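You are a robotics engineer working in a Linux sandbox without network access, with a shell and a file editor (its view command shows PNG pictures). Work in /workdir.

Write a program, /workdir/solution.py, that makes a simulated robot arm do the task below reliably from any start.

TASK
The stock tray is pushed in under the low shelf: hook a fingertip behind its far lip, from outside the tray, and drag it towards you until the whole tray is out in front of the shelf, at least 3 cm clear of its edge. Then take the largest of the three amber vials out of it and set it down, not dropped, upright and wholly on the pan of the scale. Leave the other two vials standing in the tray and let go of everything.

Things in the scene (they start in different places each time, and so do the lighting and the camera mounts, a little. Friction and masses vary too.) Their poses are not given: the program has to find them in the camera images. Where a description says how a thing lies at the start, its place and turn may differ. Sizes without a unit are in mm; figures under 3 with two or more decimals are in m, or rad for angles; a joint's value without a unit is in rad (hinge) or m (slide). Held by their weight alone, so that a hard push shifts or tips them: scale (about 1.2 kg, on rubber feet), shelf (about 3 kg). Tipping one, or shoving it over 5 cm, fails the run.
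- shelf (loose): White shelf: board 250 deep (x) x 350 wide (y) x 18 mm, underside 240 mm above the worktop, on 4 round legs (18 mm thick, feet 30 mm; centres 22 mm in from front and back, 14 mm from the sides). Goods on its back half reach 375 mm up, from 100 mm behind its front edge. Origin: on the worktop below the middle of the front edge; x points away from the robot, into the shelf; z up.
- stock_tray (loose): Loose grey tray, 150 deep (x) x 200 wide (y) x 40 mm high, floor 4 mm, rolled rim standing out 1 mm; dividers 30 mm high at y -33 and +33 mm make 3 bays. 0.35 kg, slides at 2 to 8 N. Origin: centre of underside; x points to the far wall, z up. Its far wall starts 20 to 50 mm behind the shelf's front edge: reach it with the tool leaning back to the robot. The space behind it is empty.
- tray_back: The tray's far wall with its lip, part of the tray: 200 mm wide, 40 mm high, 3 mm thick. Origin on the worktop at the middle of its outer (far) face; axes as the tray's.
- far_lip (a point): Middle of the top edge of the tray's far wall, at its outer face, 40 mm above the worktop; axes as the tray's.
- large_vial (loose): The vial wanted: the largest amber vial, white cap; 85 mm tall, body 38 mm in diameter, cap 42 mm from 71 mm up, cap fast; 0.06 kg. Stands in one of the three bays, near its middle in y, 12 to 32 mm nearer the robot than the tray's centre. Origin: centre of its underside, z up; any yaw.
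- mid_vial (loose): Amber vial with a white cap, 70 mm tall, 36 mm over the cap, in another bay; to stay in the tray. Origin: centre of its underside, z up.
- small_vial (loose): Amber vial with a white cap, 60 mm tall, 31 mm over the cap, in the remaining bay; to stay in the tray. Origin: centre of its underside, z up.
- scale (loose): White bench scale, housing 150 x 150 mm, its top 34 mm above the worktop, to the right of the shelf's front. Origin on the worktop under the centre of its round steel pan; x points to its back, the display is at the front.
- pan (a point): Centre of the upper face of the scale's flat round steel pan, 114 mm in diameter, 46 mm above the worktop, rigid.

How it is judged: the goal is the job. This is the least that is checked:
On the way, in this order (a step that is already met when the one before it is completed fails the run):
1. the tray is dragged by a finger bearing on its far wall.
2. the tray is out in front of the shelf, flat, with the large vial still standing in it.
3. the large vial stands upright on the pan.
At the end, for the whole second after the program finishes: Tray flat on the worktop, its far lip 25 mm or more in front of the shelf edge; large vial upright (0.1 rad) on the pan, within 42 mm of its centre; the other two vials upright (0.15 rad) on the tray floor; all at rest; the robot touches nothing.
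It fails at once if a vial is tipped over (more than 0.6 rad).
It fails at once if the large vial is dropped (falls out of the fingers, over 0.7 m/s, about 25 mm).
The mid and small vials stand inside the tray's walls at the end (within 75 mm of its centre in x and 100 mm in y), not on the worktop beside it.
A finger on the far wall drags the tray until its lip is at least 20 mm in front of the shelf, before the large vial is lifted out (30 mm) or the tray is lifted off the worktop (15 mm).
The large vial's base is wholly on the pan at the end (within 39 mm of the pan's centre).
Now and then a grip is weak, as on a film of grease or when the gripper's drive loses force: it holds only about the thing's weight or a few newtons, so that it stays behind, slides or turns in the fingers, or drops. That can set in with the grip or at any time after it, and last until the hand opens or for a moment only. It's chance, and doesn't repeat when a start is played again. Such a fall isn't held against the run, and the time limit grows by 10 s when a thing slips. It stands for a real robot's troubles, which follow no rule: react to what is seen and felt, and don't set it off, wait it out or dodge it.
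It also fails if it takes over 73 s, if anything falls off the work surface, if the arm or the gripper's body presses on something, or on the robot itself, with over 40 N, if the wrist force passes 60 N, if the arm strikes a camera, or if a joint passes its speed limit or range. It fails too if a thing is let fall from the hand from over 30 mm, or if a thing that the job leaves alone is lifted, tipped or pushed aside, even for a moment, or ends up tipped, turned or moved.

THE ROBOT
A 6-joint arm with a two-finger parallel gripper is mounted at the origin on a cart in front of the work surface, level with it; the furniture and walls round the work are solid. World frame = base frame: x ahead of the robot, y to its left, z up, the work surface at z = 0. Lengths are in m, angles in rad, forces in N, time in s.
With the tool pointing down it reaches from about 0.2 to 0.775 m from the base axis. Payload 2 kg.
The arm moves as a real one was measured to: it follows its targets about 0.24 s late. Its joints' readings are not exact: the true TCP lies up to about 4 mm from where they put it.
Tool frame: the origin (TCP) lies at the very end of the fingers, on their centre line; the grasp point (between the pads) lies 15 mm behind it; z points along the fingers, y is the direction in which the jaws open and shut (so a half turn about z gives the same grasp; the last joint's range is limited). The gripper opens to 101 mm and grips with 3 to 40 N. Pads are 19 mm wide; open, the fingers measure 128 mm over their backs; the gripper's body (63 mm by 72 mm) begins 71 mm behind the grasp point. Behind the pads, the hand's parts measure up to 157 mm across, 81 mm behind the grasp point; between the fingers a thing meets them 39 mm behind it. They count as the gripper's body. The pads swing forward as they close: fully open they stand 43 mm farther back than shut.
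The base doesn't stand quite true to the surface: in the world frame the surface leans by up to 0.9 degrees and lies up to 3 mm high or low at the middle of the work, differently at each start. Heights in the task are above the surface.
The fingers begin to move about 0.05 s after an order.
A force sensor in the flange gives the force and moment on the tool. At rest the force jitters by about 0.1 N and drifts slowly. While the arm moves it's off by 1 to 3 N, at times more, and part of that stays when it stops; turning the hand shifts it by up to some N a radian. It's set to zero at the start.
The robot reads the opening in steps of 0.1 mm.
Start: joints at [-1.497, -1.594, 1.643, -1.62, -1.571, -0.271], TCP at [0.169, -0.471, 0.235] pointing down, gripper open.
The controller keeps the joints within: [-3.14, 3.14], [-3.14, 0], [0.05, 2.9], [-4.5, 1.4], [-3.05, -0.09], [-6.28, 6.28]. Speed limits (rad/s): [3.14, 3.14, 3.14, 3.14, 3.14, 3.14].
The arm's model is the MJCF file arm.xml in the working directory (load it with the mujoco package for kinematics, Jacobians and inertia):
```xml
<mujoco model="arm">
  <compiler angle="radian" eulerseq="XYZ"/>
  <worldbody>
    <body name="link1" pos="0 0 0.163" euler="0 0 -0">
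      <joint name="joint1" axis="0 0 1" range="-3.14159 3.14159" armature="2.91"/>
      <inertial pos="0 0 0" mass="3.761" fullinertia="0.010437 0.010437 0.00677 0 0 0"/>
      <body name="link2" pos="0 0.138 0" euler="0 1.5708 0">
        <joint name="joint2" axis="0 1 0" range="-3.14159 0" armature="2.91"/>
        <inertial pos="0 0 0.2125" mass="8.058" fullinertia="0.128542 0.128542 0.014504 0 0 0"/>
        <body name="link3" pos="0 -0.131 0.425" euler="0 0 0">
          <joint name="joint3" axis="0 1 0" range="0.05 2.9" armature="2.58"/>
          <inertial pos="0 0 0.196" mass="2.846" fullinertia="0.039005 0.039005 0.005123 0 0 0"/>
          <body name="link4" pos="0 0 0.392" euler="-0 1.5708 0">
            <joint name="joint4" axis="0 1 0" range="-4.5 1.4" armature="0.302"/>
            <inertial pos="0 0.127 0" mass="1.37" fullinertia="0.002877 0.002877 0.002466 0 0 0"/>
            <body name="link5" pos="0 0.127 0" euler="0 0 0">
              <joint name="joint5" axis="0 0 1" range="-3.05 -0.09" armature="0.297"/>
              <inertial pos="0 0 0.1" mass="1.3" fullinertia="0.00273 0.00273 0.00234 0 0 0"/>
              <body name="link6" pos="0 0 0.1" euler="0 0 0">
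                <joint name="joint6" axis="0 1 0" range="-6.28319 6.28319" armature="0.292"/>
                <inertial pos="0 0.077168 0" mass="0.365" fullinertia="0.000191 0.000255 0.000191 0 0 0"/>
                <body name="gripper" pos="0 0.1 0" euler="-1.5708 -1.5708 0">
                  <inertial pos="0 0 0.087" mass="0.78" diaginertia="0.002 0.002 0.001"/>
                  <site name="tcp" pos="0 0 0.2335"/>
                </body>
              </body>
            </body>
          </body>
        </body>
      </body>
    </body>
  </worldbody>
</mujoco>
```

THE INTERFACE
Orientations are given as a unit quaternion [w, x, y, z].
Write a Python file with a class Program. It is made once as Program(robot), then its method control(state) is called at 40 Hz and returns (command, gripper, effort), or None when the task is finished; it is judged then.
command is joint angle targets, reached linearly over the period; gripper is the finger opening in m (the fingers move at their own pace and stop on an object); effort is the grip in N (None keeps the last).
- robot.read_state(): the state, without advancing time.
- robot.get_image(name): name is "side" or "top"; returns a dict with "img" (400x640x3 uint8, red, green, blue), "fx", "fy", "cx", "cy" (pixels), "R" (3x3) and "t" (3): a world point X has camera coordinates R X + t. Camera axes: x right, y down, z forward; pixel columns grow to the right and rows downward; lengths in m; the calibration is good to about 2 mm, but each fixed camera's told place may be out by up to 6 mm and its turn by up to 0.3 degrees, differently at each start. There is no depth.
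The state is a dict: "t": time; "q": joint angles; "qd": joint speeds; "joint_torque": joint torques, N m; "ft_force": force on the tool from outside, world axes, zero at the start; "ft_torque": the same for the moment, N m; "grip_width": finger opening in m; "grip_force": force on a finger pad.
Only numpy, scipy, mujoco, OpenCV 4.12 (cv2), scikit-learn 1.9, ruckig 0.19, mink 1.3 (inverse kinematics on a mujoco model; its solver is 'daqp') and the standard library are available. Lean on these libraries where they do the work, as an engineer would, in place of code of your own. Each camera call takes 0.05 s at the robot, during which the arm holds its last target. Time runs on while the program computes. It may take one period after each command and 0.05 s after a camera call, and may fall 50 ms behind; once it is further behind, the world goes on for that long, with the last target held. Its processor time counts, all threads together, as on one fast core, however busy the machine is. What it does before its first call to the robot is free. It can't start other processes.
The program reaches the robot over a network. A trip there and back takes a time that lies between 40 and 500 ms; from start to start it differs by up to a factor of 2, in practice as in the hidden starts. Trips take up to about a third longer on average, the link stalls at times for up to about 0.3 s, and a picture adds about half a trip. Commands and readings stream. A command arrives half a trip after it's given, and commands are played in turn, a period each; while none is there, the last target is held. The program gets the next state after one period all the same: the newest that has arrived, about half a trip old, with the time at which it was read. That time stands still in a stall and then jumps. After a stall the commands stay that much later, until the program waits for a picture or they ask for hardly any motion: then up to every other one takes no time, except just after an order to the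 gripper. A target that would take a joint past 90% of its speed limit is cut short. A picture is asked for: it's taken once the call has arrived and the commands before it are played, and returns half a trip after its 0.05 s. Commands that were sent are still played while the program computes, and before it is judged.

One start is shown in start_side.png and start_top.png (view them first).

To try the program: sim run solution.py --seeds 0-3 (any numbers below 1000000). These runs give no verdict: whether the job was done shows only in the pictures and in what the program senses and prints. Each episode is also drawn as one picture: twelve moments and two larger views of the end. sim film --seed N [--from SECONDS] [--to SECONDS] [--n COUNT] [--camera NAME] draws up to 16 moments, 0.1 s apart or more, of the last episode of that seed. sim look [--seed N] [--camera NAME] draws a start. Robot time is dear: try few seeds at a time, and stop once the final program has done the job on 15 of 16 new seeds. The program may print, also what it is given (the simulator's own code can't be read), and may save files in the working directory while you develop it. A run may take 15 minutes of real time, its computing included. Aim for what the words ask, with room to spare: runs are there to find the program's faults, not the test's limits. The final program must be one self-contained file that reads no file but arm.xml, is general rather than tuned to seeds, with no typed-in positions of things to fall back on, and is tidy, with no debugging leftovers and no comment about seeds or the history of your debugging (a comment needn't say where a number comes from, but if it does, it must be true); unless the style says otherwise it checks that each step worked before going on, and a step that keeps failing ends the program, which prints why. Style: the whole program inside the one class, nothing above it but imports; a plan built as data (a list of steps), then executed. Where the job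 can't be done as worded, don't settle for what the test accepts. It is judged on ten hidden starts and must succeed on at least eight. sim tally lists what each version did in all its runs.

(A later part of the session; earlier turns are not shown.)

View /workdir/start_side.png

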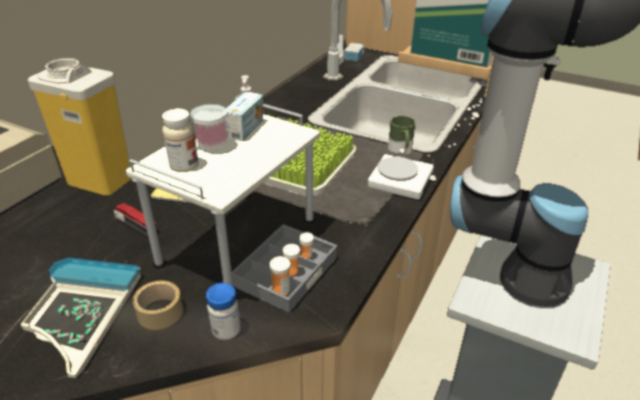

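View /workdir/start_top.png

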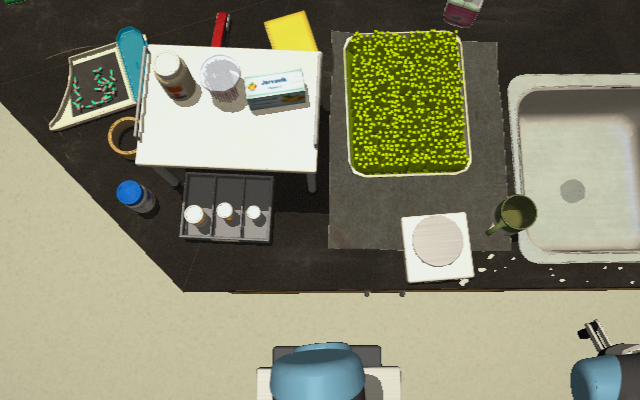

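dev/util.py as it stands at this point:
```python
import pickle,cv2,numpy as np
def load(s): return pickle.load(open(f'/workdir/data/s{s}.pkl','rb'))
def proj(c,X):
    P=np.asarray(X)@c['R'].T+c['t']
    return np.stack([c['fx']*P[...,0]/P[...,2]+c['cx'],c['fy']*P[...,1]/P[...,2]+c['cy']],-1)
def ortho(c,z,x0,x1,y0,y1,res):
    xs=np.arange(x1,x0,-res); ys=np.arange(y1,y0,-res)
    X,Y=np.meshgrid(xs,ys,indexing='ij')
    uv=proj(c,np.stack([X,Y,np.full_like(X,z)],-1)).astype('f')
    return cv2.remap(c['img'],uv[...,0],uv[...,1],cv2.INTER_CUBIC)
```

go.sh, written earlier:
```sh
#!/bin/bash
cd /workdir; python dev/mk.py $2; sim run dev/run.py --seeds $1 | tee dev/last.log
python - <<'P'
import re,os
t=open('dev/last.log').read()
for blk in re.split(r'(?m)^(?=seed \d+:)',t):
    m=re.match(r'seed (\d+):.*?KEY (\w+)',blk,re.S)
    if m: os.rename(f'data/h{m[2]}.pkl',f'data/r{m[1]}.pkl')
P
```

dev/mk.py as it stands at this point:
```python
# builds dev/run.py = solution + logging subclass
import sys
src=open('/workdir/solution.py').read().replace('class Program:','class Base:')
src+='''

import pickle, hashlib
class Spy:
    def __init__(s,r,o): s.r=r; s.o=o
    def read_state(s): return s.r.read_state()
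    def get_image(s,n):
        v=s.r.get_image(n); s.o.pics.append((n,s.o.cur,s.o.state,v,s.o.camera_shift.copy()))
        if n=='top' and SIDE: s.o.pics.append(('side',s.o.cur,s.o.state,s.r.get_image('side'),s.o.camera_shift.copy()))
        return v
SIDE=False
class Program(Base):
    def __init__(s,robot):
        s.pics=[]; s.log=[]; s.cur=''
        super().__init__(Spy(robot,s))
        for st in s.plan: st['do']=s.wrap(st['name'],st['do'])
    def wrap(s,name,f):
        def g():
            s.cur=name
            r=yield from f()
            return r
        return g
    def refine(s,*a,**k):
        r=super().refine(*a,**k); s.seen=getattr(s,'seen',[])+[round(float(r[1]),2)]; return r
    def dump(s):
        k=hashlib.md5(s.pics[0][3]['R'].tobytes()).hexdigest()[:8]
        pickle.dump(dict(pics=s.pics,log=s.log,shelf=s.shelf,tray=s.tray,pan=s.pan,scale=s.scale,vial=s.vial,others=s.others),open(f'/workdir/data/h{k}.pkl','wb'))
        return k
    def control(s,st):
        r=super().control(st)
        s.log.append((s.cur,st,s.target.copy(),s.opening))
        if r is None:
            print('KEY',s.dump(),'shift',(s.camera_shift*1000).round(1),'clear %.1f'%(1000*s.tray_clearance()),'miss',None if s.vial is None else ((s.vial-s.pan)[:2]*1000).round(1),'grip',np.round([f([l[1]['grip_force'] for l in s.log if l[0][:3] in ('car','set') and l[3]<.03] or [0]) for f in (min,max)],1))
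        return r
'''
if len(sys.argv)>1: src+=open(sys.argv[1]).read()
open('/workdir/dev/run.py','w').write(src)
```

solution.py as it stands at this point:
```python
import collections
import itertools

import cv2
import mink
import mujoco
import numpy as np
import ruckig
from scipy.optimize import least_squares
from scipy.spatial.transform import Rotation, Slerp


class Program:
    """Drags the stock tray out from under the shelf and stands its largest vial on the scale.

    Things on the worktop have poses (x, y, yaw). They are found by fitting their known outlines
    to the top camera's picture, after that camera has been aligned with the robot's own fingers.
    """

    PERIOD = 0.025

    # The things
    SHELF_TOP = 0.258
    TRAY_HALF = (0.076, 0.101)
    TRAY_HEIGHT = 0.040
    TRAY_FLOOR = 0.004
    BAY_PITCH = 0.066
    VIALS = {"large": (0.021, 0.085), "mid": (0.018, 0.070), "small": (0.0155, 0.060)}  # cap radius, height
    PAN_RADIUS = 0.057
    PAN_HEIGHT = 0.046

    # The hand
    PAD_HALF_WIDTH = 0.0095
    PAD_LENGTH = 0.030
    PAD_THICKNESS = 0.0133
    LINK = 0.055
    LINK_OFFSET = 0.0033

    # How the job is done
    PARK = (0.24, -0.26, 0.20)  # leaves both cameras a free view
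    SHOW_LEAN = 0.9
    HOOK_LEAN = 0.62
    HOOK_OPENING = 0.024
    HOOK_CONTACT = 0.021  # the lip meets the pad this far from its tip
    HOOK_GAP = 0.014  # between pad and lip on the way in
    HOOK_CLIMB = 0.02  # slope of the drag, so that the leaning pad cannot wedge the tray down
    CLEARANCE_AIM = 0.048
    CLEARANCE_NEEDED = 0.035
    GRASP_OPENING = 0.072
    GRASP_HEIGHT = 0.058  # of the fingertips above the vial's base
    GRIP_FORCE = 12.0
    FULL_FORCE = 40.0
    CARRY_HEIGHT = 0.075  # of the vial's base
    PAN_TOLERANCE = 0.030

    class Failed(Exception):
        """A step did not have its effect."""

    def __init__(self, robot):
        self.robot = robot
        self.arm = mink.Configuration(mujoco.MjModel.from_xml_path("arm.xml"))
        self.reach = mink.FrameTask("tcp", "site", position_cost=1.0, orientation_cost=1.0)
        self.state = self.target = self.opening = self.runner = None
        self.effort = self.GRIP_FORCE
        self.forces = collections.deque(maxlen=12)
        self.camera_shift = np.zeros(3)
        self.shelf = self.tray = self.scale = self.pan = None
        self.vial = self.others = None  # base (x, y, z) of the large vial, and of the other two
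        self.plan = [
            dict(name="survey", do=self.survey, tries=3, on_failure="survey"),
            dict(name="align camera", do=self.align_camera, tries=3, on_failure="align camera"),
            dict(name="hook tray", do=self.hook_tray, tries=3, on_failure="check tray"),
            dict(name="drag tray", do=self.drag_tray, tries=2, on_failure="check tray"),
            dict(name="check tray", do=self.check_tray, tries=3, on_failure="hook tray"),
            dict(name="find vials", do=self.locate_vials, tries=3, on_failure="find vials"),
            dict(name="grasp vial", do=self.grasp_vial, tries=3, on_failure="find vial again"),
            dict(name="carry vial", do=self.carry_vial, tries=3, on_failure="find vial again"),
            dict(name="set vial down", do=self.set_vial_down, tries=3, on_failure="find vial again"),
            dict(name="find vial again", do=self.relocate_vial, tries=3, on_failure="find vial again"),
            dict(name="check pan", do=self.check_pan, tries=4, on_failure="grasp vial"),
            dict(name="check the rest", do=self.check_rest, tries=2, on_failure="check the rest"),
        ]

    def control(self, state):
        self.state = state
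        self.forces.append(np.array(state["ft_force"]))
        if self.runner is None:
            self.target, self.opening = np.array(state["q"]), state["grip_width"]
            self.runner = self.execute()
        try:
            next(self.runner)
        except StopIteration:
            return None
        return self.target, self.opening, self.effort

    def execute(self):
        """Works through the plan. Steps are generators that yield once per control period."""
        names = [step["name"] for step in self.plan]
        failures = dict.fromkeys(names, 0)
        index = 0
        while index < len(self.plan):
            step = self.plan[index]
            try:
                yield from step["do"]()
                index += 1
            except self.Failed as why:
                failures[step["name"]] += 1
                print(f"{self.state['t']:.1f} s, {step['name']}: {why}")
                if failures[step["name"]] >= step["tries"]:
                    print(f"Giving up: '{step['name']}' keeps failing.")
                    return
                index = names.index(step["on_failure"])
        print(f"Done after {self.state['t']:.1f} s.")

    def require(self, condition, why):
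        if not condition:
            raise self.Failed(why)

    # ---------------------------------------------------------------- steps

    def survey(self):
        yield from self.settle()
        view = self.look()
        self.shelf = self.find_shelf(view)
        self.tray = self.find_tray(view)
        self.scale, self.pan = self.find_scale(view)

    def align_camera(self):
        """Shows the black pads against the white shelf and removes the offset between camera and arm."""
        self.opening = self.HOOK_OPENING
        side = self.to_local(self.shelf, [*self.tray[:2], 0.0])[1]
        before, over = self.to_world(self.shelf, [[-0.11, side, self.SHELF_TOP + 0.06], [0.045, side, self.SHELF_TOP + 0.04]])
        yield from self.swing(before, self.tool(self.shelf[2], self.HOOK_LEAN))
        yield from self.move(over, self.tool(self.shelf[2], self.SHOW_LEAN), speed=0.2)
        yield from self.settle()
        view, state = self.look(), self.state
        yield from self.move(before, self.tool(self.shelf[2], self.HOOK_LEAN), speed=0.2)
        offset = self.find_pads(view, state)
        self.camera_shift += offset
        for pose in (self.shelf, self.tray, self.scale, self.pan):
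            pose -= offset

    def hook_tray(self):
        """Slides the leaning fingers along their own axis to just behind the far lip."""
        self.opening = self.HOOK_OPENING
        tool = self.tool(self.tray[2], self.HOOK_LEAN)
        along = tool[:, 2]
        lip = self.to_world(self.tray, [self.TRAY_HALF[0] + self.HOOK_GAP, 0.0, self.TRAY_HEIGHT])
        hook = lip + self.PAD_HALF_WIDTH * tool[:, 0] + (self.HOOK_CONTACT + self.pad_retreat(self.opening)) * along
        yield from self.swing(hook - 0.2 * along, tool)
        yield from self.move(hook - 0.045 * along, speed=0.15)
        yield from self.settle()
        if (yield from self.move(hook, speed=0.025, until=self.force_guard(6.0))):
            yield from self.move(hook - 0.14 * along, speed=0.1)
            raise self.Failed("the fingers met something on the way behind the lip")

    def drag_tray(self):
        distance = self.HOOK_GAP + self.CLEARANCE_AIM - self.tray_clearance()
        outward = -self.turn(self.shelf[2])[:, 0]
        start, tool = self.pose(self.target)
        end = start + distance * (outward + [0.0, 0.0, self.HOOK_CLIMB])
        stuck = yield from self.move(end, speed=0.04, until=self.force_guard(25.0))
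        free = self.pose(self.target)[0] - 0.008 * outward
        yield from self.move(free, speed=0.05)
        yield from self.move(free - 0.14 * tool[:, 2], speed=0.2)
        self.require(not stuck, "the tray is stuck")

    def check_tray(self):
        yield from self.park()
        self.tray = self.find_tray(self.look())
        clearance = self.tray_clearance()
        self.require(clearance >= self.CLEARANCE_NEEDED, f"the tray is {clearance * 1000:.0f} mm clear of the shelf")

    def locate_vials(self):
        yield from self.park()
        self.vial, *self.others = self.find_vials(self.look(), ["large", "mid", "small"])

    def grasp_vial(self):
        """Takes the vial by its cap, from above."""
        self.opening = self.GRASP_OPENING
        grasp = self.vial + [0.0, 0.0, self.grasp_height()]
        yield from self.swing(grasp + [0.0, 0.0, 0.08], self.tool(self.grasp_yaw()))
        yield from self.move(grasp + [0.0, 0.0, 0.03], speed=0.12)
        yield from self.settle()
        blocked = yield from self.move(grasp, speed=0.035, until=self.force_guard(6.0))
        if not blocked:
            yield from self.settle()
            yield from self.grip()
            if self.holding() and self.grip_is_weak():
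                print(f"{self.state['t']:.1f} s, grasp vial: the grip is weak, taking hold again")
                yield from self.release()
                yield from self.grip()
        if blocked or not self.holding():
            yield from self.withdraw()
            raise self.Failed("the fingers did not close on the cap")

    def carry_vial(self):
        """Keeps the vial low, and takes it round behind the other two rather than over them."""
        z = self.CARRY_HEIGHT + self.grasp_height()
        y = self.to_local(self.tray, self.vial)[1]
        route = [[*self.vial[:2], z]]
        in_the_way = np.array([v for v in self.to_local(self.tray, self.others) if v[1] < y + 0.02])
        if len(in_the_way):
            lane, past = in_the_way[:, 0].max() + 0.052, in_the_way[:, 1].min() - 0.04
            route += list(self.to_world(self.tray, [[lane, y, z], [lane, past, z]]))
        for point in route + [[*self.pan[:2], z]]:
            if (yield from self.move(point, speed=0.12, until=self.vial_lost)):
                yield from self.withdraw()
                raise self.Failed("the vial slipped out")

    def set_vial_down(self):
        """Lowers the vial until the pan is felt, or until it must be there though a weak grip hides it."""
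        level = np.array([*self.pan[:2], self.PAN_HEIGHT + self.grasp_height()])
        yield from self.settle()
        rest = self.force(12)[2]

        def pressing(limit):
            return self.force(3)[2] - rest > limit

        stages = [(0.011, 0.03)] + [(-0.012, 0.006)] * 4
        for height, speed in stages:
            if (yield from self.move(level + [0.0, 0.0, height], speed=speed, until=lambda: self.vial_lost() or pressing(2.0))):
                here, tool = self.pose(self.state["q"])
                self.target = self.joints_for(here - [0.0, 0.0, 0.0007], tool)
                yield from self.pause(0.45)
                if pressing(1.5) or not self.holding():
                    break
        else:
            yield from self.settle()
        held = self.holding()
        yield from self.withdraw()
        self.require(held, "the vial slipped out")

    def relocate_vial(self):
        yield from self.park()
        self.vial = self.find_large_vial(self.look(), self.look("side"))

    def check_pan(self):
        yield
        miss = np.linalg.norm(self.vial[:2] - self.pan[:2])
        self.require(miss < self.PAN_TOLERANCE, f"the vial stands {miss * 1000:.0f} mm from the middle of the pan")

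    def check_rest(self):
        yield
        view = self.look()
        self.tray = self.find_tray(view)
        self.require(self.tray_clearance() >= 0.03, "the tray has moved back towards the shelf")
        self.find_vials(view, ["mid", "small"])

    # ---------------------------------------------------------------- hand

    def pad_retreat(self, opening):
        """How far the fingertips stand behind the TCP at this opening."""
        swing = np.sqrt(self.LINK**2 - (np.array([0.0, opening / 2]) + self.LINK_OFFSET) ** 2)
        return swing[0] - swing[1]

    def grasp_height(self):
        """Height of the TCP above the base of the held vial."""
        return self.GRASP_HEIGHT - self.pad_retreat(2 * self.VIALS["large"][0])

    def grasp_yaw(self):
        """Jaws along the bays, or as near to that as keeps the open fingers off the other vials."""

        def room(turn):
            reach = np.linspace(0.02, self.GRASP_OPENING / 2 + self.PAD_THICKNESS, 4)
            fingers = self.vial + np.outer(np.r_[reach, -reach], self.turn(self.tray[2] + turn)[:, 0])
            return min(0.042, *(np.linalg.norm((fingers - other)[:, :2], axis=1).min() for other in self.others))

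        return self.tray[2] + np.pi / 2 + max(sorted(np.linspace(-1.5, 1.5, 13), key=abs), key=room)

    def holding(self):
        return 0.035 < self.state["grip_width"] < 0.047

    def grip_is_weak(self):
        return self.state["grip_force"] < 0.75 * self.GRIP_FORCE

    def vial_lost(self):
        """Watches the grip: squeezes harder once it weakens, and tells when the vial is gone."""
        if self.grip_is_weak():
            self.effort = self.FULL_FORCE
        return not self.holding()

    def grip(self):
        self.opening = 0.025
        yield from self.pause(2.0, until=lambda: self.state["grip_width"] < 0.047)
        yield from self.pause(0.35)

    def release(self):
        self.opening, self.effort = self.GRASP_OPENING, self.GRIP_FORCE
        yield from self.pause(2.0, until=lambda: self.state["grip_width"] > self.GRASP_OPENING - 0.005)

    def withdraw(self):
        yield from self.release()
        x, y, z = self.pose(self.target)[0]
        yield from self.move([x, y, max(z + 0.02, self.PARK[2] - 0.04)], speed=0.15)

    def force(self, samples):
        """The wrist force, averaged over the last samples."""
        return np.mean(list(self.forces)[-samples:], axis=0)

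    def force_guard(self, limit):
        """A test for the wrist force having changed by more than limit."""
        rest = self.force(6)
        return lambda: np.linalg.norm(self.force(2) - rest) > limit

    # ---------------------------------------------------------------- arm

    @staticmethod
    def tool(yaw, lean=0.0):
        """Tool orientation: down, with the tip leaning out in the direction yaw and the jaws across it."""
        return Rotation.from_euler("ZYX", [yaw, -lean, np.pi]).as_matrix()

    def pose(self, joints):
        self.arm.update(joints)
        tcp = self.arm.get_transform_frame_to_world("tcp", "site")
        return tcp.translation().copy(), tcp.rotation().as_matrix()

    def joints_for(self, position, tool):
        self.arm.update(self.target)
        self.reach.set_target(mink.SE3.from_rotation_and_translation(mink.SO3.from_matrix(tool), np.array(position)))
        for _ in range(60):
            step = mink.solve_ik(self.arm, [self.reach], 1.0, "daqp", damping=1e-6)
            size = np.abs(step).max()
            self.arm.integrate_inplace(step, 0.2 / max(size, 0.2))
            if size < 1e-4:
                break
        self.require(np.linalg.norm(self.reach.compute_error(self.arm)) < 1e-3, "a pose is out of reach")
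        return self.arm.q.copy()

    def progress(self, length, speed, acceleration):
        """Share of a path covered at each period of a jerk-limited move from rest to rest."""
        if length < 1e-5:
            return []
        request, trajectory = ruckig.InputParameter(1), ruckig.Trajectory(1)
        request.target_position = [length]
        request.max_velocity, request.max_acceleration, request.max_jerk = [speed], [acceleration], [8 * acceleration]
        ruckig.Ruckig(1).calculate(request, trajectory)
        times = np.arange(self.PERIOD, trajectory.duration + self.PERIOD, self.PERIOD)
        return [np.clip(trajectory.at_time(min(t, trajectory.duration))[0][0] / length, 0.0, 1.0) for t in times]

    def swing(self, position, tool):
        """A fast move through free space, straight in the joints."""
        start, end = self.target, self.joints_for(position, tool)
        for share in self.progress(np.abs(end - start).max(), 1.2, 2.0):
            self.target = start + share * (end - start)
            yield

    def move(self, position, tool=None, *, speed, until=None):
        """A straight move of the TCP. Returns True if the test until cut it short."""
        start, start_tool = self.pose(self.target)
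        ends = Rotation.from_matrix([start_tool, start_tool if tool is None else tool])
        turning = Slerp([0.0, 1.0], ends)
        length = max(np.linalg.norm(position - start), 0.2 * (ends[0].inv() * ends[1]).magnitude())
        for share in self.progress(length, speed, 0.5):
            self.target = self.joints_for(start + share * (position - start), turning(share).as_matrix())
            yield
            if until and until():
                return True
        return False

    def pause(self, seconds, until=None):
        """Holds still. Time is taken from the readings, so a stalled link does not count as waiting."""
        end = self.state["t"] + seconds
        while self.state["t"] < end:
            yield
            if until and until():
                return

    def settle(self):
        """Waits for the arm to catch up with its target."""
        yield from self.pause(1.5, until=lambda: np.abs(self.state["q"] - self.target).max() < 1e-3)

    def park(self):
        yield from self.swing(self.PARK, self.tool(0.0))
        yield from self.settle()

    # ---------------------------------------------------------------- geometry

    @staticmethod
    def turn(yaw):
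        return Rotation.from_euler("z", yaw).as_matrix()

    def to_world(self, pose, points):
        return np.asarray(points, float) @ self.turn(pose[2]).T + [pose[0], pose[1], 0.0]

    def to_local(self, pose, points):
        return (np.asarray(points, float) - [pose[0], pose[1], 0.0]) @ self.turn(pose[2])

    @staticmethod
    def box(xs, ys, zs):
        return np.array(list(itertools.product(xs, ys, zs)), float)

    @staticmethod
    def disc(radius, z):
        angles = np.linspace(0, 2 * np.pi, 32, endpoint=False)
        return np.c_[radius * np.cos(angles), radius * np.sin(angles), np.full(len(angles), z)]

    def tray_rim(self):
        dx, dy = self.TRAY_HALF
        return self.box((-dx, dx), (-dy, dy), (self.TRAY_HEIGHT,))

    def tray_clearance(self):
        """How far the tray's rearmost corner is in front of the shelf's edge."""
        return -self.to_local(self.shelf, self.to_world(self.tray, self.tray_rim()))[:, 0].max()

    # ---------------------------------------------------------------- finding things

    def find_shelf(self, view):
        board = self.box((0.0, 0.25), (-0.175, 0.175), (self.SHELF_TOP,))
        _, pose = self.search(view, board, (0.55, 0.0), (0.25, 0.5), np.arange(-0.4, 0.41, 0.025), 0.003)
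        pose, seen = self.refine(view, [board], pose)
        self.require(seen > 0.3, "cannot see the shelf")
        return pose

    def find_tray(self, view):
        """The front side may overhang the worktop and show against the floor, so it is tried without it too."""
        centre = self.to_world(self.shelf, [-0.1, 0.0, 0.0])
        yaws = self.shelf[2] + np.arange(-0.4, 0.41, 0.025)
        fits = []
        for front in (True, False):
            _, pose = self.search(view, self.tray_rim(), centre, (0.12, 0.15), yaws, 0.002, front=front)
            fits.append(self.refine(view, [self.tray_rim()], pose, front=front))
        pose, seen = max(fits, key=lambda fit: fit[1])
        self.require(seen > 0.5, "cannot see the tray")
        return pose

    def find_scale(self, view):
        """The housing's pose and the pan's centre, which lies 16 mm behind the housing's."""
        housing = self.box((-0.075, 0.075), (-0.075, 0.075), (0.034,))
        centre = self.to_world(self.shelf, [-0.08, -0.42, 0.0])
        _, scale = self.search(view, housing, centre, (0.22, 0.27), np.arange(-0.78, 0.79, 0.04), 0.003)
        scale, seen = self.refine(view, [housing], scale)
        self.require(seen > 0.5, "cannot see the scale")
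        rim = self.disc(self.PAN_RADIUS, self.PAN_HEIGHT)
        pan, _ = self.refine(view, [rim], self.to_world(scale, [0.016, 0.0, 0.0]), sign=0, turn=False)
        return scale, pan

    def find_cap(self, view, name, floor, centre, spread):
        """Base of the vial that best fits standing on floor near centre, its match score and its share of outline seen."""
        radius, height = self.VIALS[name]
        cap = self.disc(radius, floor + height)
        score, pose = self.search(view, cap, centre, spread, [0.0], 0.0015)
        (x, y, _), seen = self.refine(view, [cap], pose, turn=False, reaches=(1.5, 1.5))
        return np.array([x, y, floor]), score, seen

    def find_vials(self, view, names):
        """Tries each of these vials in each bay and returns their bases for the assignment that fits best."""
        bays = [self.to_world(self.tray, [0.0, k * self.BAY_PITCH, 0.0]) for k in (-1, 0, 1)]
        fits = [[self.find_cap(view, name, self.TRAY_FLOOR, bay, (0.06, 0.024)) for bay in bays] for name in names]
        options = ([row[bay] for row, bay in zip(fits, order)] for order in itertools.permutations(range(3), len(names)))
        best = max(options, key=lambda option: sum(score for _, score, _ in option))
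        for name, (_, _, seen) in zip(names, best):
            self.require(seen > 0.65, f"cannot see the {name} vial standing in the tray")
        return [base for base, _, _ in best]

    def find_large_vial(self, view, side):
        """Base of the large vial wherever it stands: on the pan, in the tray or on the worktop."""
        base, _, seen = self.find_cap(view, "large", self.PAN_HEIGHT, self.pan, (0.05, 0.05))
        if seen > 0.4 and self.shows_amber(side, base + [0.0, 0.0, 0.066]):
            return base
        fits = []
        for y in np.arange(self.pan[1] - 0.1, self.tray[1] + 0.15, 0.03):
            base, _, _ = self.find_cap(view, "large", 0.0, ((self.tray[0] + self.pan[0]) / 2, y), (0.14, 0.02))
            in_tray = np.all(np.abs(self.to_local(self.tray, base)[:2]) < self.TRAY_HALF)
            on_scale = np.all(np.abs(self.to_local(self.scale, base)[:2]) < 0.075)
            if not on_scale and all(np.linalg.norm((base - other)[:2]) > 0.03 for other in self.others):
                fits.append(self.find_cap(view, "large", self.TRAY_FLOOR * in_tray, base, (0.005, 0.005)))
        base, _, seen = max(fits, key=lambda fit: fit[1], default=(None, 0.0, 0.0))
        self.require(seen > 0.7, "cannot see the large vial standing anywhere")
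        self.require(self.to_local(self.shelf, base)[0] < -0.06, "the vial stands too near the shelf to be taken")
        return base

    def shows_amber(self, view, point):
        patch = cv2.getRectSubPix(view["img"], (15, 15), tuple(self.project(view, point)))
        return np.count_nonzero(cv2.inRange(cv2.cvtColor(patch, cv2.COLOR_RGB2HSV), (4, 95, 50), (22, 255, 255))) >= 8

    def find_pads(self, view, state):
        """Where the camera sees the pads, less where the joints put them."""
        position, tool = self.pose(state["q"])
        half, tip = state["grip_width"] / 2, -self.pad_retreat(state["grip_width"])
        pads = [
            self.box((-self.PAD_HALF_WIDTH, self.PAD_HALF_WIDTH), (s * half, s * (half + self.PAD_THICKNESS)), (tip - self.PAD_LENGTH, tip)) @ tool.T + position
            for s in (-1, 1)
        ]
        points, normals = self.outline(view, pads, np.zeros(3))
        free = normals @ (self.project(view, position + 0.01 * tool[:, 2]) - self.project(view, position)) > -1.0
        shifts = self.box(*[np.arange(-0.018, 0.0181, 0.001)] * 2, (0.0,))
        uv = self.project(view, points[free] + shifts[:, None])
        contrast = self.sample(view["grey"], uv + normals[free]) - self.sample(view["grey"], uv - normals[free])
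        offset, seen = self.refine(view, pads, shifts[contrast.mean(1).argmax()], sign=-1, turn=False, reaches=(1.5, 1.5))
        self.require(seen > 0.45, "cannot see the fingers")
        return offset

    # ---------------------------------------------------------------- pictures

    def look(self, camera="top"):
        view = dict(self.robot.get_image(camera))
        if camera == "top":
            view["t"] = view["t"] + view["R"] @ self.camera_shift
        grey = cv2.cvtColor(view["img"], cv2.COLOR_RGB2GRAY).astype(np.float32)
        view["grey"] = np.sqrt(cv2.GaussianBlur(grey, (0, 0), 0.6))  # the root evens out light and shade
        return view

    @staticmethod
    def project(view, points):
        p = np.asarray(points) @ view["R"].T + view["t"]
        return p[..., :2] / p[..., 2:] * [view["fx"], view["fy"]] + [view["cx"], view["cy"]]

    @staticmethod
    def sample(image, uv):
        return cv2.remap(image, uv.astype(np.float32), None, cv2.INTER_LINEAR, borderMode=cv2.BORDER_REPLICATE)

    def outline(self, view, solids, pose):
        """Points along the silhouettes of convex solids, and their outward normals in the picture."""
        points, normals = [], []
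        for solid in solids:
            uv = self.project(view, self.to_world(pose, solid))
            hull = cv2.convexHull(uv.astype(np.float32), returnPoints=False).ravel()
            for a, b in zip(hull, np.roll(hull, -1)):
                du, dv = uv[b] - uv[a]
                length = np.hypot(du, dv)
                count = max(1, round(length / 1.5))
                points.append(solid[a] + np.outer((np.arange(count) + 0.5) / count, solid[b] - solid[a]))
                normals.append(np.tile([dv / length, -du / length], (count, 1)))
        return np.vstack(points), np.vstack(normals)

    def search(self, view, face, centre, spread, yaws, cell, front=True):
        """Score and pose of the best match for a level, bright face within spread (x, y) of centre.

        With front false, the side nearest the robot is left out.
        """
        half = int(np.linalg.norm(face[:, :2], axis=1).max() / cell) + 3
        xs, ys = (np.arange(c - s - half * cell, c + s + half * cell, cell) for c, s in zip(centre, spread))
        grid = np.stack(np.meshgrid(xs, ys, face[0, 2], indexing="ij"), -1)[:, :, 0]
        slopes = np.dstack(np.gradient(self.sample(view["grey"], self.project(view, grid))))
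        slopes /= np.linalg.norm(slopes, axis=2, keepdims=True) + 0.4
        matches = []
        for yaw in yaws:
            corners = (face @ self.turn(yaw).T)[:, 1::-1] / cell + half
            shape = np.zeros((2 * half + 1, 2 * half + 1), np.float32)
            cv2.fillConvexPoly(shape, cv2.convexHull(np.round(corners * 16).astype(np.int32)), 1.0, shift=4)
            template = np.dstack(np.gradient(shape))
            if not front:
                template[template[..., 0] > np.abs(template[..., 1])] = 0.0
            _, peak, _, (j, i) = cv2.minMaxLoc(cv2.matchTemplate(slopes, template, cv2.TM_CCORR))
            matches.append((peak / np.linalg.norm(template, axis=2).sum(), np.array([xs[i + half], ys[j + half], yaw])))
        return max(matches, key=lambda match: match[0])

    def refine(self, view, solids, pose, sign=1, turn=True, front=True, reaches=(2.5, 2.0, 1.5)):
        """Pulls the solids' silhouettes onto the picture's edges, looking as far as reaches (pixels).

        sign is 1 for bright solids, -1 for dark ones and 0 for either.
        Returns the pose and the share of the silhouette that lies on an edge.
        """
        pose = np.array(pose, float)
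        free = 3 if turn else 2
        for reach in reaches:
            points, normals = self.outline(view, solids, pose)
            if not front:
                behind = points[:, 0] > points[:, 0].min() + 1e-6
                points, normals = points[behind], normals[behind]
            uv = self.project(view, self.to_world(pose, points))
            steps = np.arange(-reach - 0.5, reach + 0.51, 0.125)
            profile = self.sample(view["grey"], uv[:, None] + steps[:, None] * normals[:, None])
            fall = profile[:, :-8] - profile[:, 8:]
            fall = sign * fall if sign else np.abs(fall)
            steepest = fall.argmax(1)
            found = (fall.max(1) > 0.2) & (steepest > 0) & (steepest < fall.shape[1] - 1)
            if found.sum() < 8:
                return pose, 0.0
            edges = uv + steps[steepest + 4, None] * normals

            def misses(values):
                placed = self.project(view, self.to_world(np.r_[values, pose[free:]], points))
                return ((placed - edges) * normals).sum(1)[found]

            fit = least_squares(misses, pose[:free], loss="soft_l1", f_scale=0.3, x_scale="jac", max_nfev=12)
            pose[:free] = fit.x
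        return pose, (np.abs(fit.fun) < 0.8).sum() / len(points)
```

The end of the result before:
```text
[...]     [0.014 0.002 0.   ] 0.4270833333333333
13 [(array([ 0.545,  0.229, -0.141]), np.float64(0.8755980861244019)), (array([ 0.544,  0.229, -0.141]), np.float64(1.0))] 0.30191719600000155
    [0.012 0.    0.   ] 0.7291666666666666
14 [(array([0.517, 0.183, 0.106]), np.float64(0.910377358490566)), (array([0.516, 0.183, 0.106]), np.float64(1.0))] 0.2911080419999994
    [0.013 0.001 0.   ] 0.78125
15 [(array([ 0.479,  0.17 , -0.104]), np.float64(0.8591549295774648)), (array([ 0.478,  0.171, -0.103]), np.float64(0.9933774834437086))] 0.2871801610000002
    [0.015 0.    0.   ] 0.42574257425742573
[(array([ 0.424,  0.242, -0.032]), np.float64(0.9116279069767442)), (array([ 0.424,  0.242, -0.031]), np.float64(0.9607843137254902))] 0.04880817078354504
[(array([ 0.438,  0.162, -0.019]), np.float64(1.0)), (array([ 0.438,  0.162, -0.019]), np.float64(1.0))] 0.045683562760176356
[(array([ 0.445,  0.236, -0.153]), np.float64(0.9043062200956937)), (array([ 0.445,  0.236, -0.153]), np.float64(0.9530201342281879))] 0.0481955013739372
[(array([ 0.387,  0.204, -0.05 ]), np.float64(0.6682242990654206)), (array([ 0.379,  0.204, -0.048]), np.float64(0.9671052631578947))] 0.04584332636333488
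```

```bash
cd /workdir; sed -i 's/which lies 16 mm behind/which lies about 12 mm behind/; s/self.to_world(scale, \[0.016, 0.0, 0.0\])/self.to_world(scale, [0.012, 0.0, 0.0])/' solution.py; dev/go.sh 8-15 | grep -v drawn
```

```text
seed 8: ran (41.55 s, 1.52 s of it while the program computed)
  peaks (forces smoothed over 0.04 s; joint_speed as a share of its limit): {'wrist_N': 13.84, 'joint_speed': 0.38}
  printed:
    38.5 s, find vial again: cannot see the large vial standing anywhere
    39.0 s, find vial again: cannot see the large vial standing anywhere
    39.5 s, find vial again: cannot see the large vial standing anywhere
    Giving up: 'find vial again' keeps failing.
    KEY 7e6d3058 shift [-1.4 -1.9  0. ] clear 46.9 miss [  0.6 479.3] grip [10.7 12.3]
seed 9: ran (37.9 s, 1.43 s of it while the program computed)
  peaks (forces smoothed over 0.04 s; joint_speed as a share of its limit): {'wrist_N': 12.72, 'joint_speed': 0.38}
  printed:
    35.1 s, find vial again: cannot see the large vial standing anywhere
    35.6 s, find vial again: cannot see the large vial standing anywhere
    36.1 s, find vial again: cannot see the large vial standing anywhere
    Giving up: 'find vial again' keeps failing.
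    KEY fa02c7e9 shift [5.2 2.2 0. ] clear 45.1 miss [-41.1 261.4] grip [11.3 12.3]
seed 10: ran (39.86 s, 1.3 s of it while the program computed)
  peaks (forces smoothed over 0.04 s; joint_speed as a share of its limit): {'wrist_N': 16.14, 'joint_speed': 0.38}
  printed:
    Done after 38.1 s.
    KEY 376be308 shift [-1.7  1.3  0. ] clear 47.3 miss [0.1 1. ] grip [11.2 12.3]
seed 11: ran (37.98 s, 1.24 s of it while the program computed)
  peaks (forces smoothed over 0.04 s; joint_speed as a share of its limit): {'wrist_N': 13.6, 'joint_speed': 0.38}
  printed:
    Done after 36.2 s.
    KEY e6383e99 shift [-9.2 -0.6  0. ] clear 43.9 miss [1.6 2.5] grip [11.1 12.3]
seed 12: ran (39.13 s, 1.32 s of it while the program computed)
  peaks (forces smoothed over 0.04 s; joint_speed as a share of its limit): {'wrist_N': 19.05, 'joint_speed': 0.38}
  printed:
    36.2 s, find vial again: cannot see the large vial standing anywhere
    36.8 s, find vial again: cannot see the large vial standing anywhere
    37.3 s, find vial again: cannot see the large vial standing anywhere
    Giving up: 'find vial again' keeps failing.
    KEY 95039e41 shift [-1.9  3.3  0. ] clear 44.7 miss [-67.5 322.8] grip [12.7 13.9]
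seed 13: ran (41.62 s, 1.39 s of it while the program computed)
  peaks (forces smoothed over 0.04 s; joint_speed as a share of its limit): {'wrist_N': 13.33, 'joint_speed': 0.38}
  printed:
    38.8 s, find vial again: cannot see the large vial standing anywhere
    39.2 s, find vial again: cannot see the large vial standing anywhere
    39.8 s, find vial again: cannot see the large vial standing anywhere
    Giving up: 'find vial again' keeps failing.
    KEY 73dfd822 shift [2.4 2.4 0. ] clear 46.4 miss [-40.7 441.2] grip [11.2 12.4]
seed 14: ran (39.13 s, 1.23 s of it while the program computed)
  peaks (forces smoothed over 0.04 s; joint_speed as a share of its limit): {'wrist_N': 14.02, 'joint_speed': 0.38}
  printed:
    Done after 37.3 s.
    KEY baba1e32 shift [-4.1  7.7  0. ] clear 46.1 miss [2.7 0.8] grip [10.6 12.4]
seed 15: ran (40.23 s, 1.41 s of it while the program computed)
  peaks (forces smoothed over 0.04 s; joint_speed as a share of its limit): {'wrist_N': 12.66, 'joint_speed': 0.38}
  printed:
    37.7 s, find vial again: cannot see the large vial standing anywhere
    38.1 s, find vial again: cannot see the large vial standing anywhere
    38.5 s, find vial again: cannot see the large vial standing anywhere
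    Giving up: 'find vial again' keeps failing.
    KEY dab070e1 shift [-1.5  3.3  0. ] clear 47.6 miss [-54.6 375.8] grip [11.  12.7]
8 run
```

```bash
cd /workdir; cat > dev/t4.py <<'E'
import sys; sys.path[:0]=['.','dev']
from util import *; from solution import Program
np.set_printoptions(precision=3,suppress=True,linewidth=200)
class R:
    def get_image(s,n): return s.v[n]
ims=[]
for s in sys.argv[1:]:
    d=pickle.load(open(f'data/r{s}.pkl','rb')); r=R(); p=Program(r)
    r.v={x[0]:x[3] for x in d['pics']}; p.camera_shift=d['pics'][-1][4]
    v=p.look(); sd=p.look('side')
    b,sc,seen=p.find_cap(v,'large',.046,d['pan'],(.05,.05))
    print(s,b-d['pan'],sc,seen,p.shows_amber(sd,d['pan']+[0,0,.112]))
    col=[]
    for w in (v,sd):
        u=p.project(w,d['pan']+[0,0,.1]).astype(int)-32
        col.append(cv2.resize(w['img'][u[1]:u[1]+64,u[0]:u[0]+64],None,fx=4,fy=4,interpolation=cv2.INTER_NEAREST))
    ims.append(np.vstack(col))
while len(ims)%6: ims.append(ims[0]*0)
cv2.imwrite('pics/o.png',np.vstack([np.hstack(ims[i:i+6]) for i in range(0,len(ims),6)])[:,:,::-1])
E
python dev/t4.py 8 9 12 13 15 10 11 14 0 1 2 3
```

View /workdir/pics/o.png

```text
8 [ 0.025 -0.032  0.046] 0.32899478 0.34375 True
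9 [ 0.026 -0.034  0.046] 0.30730364 0.28125 True
12 [ 0.012 -0.042  0.046] 0.3252929 0.34375 True
13 [ 0.027 -0.035  0.046] 0.32789314 0.375 True
15 [ 0.026 -0.031  0.046] 0.32315361 0.3125 True
10 [0.    0.001 0.046] 0.3822658 0.96875 True
11 [0.001 0.003 0.046] 0.40421322 0.875 True
14 [0.003 0.001 0.046] 0.52830553 1.0 True
0 [-0.001 -0.     0.046] 0.50645286 0.9375 True
1 [0.001 0.001 0.046] 0.4646745 1.0 True
2 [-0.001 -0.001  0.046] 0.56273174 1.0 True
3 [-0.005  0.002  0.046] 0.39807642 1.0 True
```

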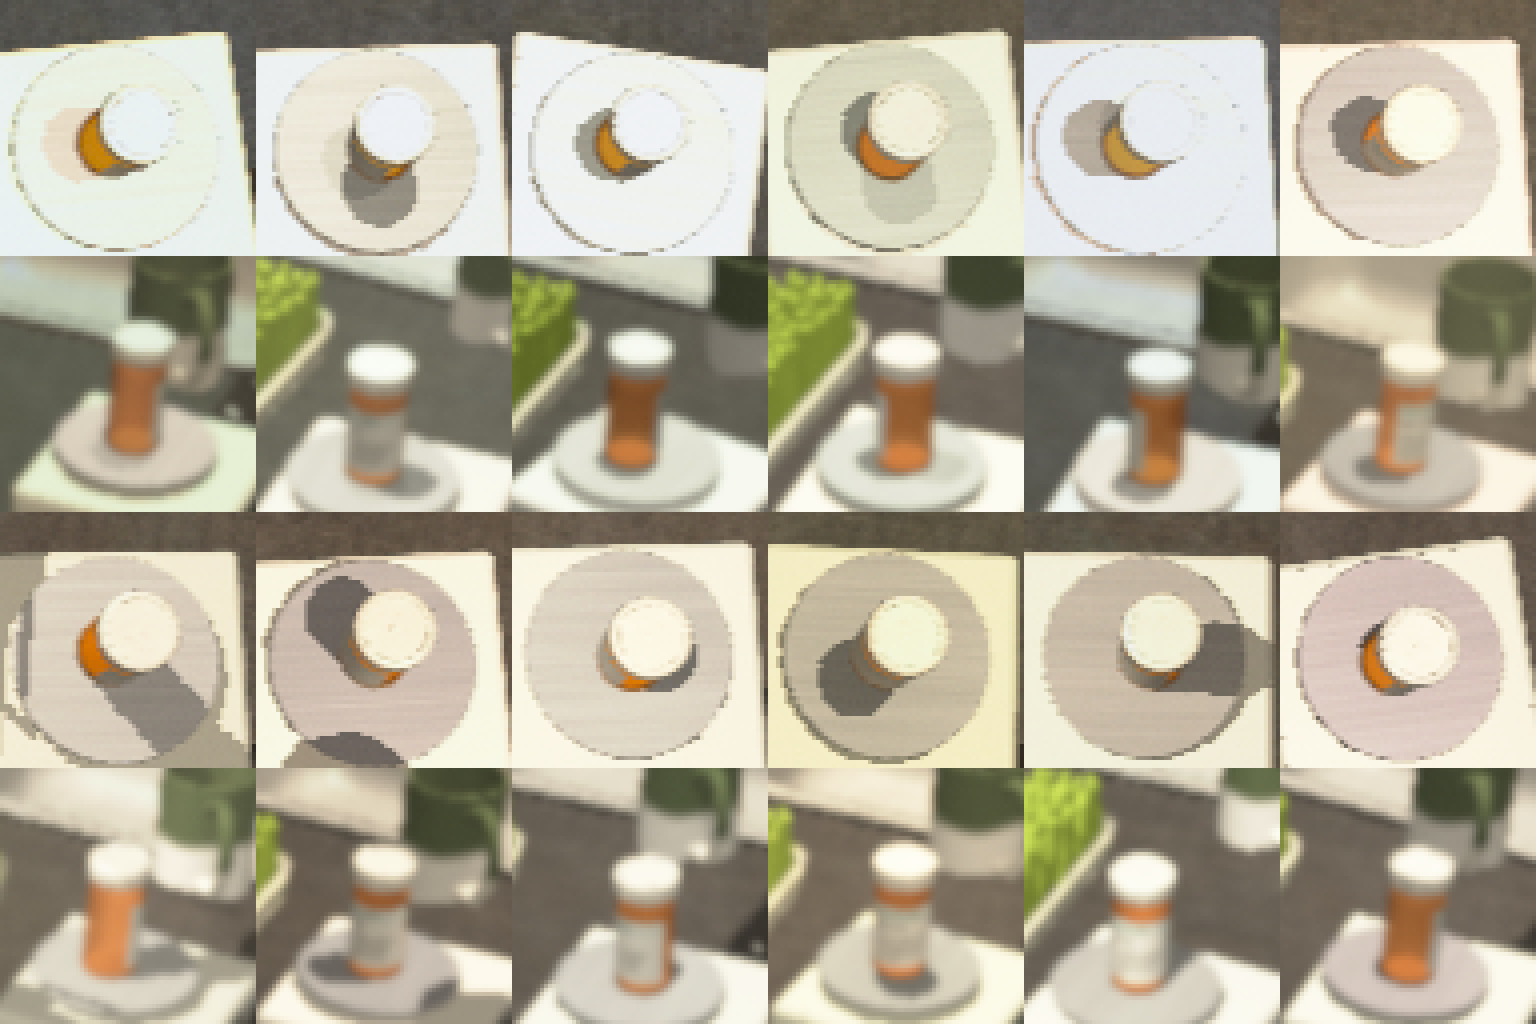

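```bash
cd /workdir; python - <<'E'
t=open('solution.py').read()
def rep(a,b):
    global t
    assert t.count(a)==1,(a,t.count(a)); t=t.replace(a,b)
def between(a,b,new):
    global t
    i=t.index(a); j=t.index(b,i); t=t[:i]+new+t[j:]
rep("""of the other two
""","""of the other two
        self.untouched = None  # the top view before the vial was first taken
""")
rep("""        self.vial, *self.others = self.find_vials(self.look(), ["large", "mid", "small"])
""","""        self.untouched = self.look()
        self.vial, *self.others = self.find_vials(self.untouched, ["large", "mid", "small"])
""")
between("    def find_large_vial","    def shows_amber",'''    def find_large_vial(self, view, side):
        """Base of the large vial wherever it now stands: on the pan, where it last stood, or in between."""
        changed = (np.abs(view["grey"] - self.untouched["grey"]) > 1.0).astype(np.float32)
        news = dict(view, heed=cv2.dilate(changed, np.ones((3, 3))))
        base, _, seen = self.find_cap(news, "large", self.PAN_HEIGHT, self.pan, (0.05, 0.05))
        if seen > 0.35 and self.shows_amber(side, base + [0.0, 0.0, 0.066]):
            return base
        base, _, seen = self.find_cap(view, "large", self.vial[2], self.vial, (0.012, 0.012))
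        if seen < 0.75:
            spread = np.abs(self.tray[:2] - self.pan[:2]) / 2 + [0.1, 0.13]
            base, _, _ = self.find_cap(news, "large", 0.0, (self.tray + self.pan) / 2, spread)
            in_tray = np.all(np.abs(self.to_local(self.tray, base)[:2]) < self.TRAY_HALF)
            base, _, seen = self.find_cap(view, "large", self.TRAY_FLOOR * in_tray, base, (0.005, 0.005))
        self.require(seen >= 0.75, "cannot see the large vial standing anywhere")
        self.require(self.to_local(self.shelf, base)[0] < -0.07, "the vial stands too near the shelf to be taken")
        return base

''')
rep('''        slopes = np.dstack(np.gradient(self.sample(view["grey"], self.project(view, grid))))
        slopes /= np.linalg.norm(slopes, axis=2, keepdims=True) + 0.4
''','''        uv = self.project(view, grid)
        slopes = np.dstack(np.gradient(self.sample(view["grey"], uv)))
        slopes *= (self.sample(view["heed"], uv) / (np.linalg.norm(slopes, axis=2) + 0.4))[..., None]
''')
rep('''light and shade
''','''light and shade
        view["heed"] = np.ones_like(grey)  # weight of each pixel in a search
''')
rep("self.shelf = self.tray = self.scale = self.pan = None","self.shelf = self.tray = self.pan = None")
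rep("self.scale, self.pan = self.find_scale(view)","self.pan = self.find_pan(view)")
rep("(self.shelf, self.tray, self.scale, self.pan)","(self.shelf, self.tray, self.pan)")
rep('''    def find_scale(self, view):
        """The housing's pose and the pan's centre, which lies about 12 mm behind the housing's."""''','''    def find_pan(self, view):
        """Finds the scale's housing first; the pan's centre lies about 12 mm behind the housing's."""''')
rep("return scale, pan","return pan")
open('solution.py','w').write(t)
m=open('dev/mk.py').read().replace("scale=s.scale,","")
open('dev/mk.py','w').write(m)
E
cat > dev/t5.py <<'E'
import sys,time; sys.path[:0]=['.','dev']
from util import *; from solution import Program
np.set_printoptions(precision=3,suppress=True,linewidth=200)
class R:
    def get_image(s,n): return s.v[n]
for s in sys.argv[1:]:
    d=pickle.load(open(f'data/r{s}.pkl','rb')); r=R(); p=Program(r)
    p.camera_shift=d['pics'][-1][4]; p.shelf,p.tray,p.pan=d['shelf'],d['tray'],d['pan']
    r.v={x[0]:x[3] for x in d['pics'] if x[1] in('check tray','find vials')}; p.untouched=p.look()
    p.vial,*p.others=p.find_vials(p.untouched,['large','mid','small'])
    r.v={x[0]:x[3] for x in d['pics']}
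    o=p.find_cap; L=[]
    def rf(*a,**k): x=o(*a,**k); L.append((round(float(x[1]),2),round(float(x[2]),2))); return x
    p.find_cap=rf
    for v in (p.look(),p.untouched):
        try: print(s,p.find_large_vial(v,p.look('side'))-p.pan,L,end=' | ')
        except Exception as e: print(s,e,L,end=' | ')
        L.clear()
    print('empty bay',rf(p.look(),'large',.004,p.vial,(.012,.012))[2])
E
python dev/t5.py 8 9 12 13 15 10 11 14 0 1 2 3
```

```text
8 [0.    0.    0.046] [(0.21, 0.44)] | 8 [0.001 0.479 0.004] [(0.0, 0.0), (0.6, 0.88)] | empty bay 0.21875
9 [0.001 0.    0.046] [(0.23, 0.56)] | 9 [-0.041  0.261  0.004] [(0.0, 0.0), (0.53, 0.97)] | empty bay 0.0
12 [0.001 0.    0.046] [(0.22, 0.44)] | 12 [-0.067  0.323  0.004] [(0.0, 0.0), (0.67, 1.0)] | empty bay 0.0
13 [ 0.001 -0.     0.046] [(0.28, 0.88)] | 13 [-0.041  0.441  0.004] [(0.0, 0.0), (0.69, 0.94)] | empty bay 0.1875
15 [0.001 0.002 0.046] [(0.22, 0.41)] | 15 [-0.055  0.376  0.004] [(0.0, 0.0), (0.57, 1.0)] | empty bay 0.0
10 [0.    0.001 0.046] [(0.29, 0.97)] | 10 [-0.049  0.364  0.004] [(0.0, 0.0), (0.62, 1.0)] | empty bay 0.0
11 [0.001 0.003 0.046] [(0.29, 0.91)] | 11 [-0.064  0.36   0.004] [(0.0, 0.0), (0.75, 1.0)] | empty bay 0.0
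14 [0.003 0.001 0.046] [(0.48, 1.0)] | 14 [-0.054  0.356  0.004] [(0.0, 0.22), (0.69, 1.0)] | empty bay 0.0
0 [-0.001 -0.     0.046] [(0.4, 0.94)] | 0 [-0.012  0.323  0.004] [(0.0, 0.0), (0.68, 1.0)] | empty bay 0.0
1 [0.001 0.001 0.046] [(0.42, 1.0)] | 1 [-0.032  0.344  0.004] [(0.0, 0.0), (0.7, 1.0)] | empty bay 0.0
2 [-0.001 -0.001  0.046] [(0.52, 1.0)] | 2 [-0.042  0.416  0.004] [(0.0, 0.0), (0.74, 1.0)] | empty bay 0.21875
3 [-0.005  0.002  0.046] [(0.29, 1.0)] | 3 cannot see the large vial standing anywhere [(0.0, 0.22), (0.59, 0.72), (0.0, 0.0), (0.15, 0.0)] | empty bay 0.0
```

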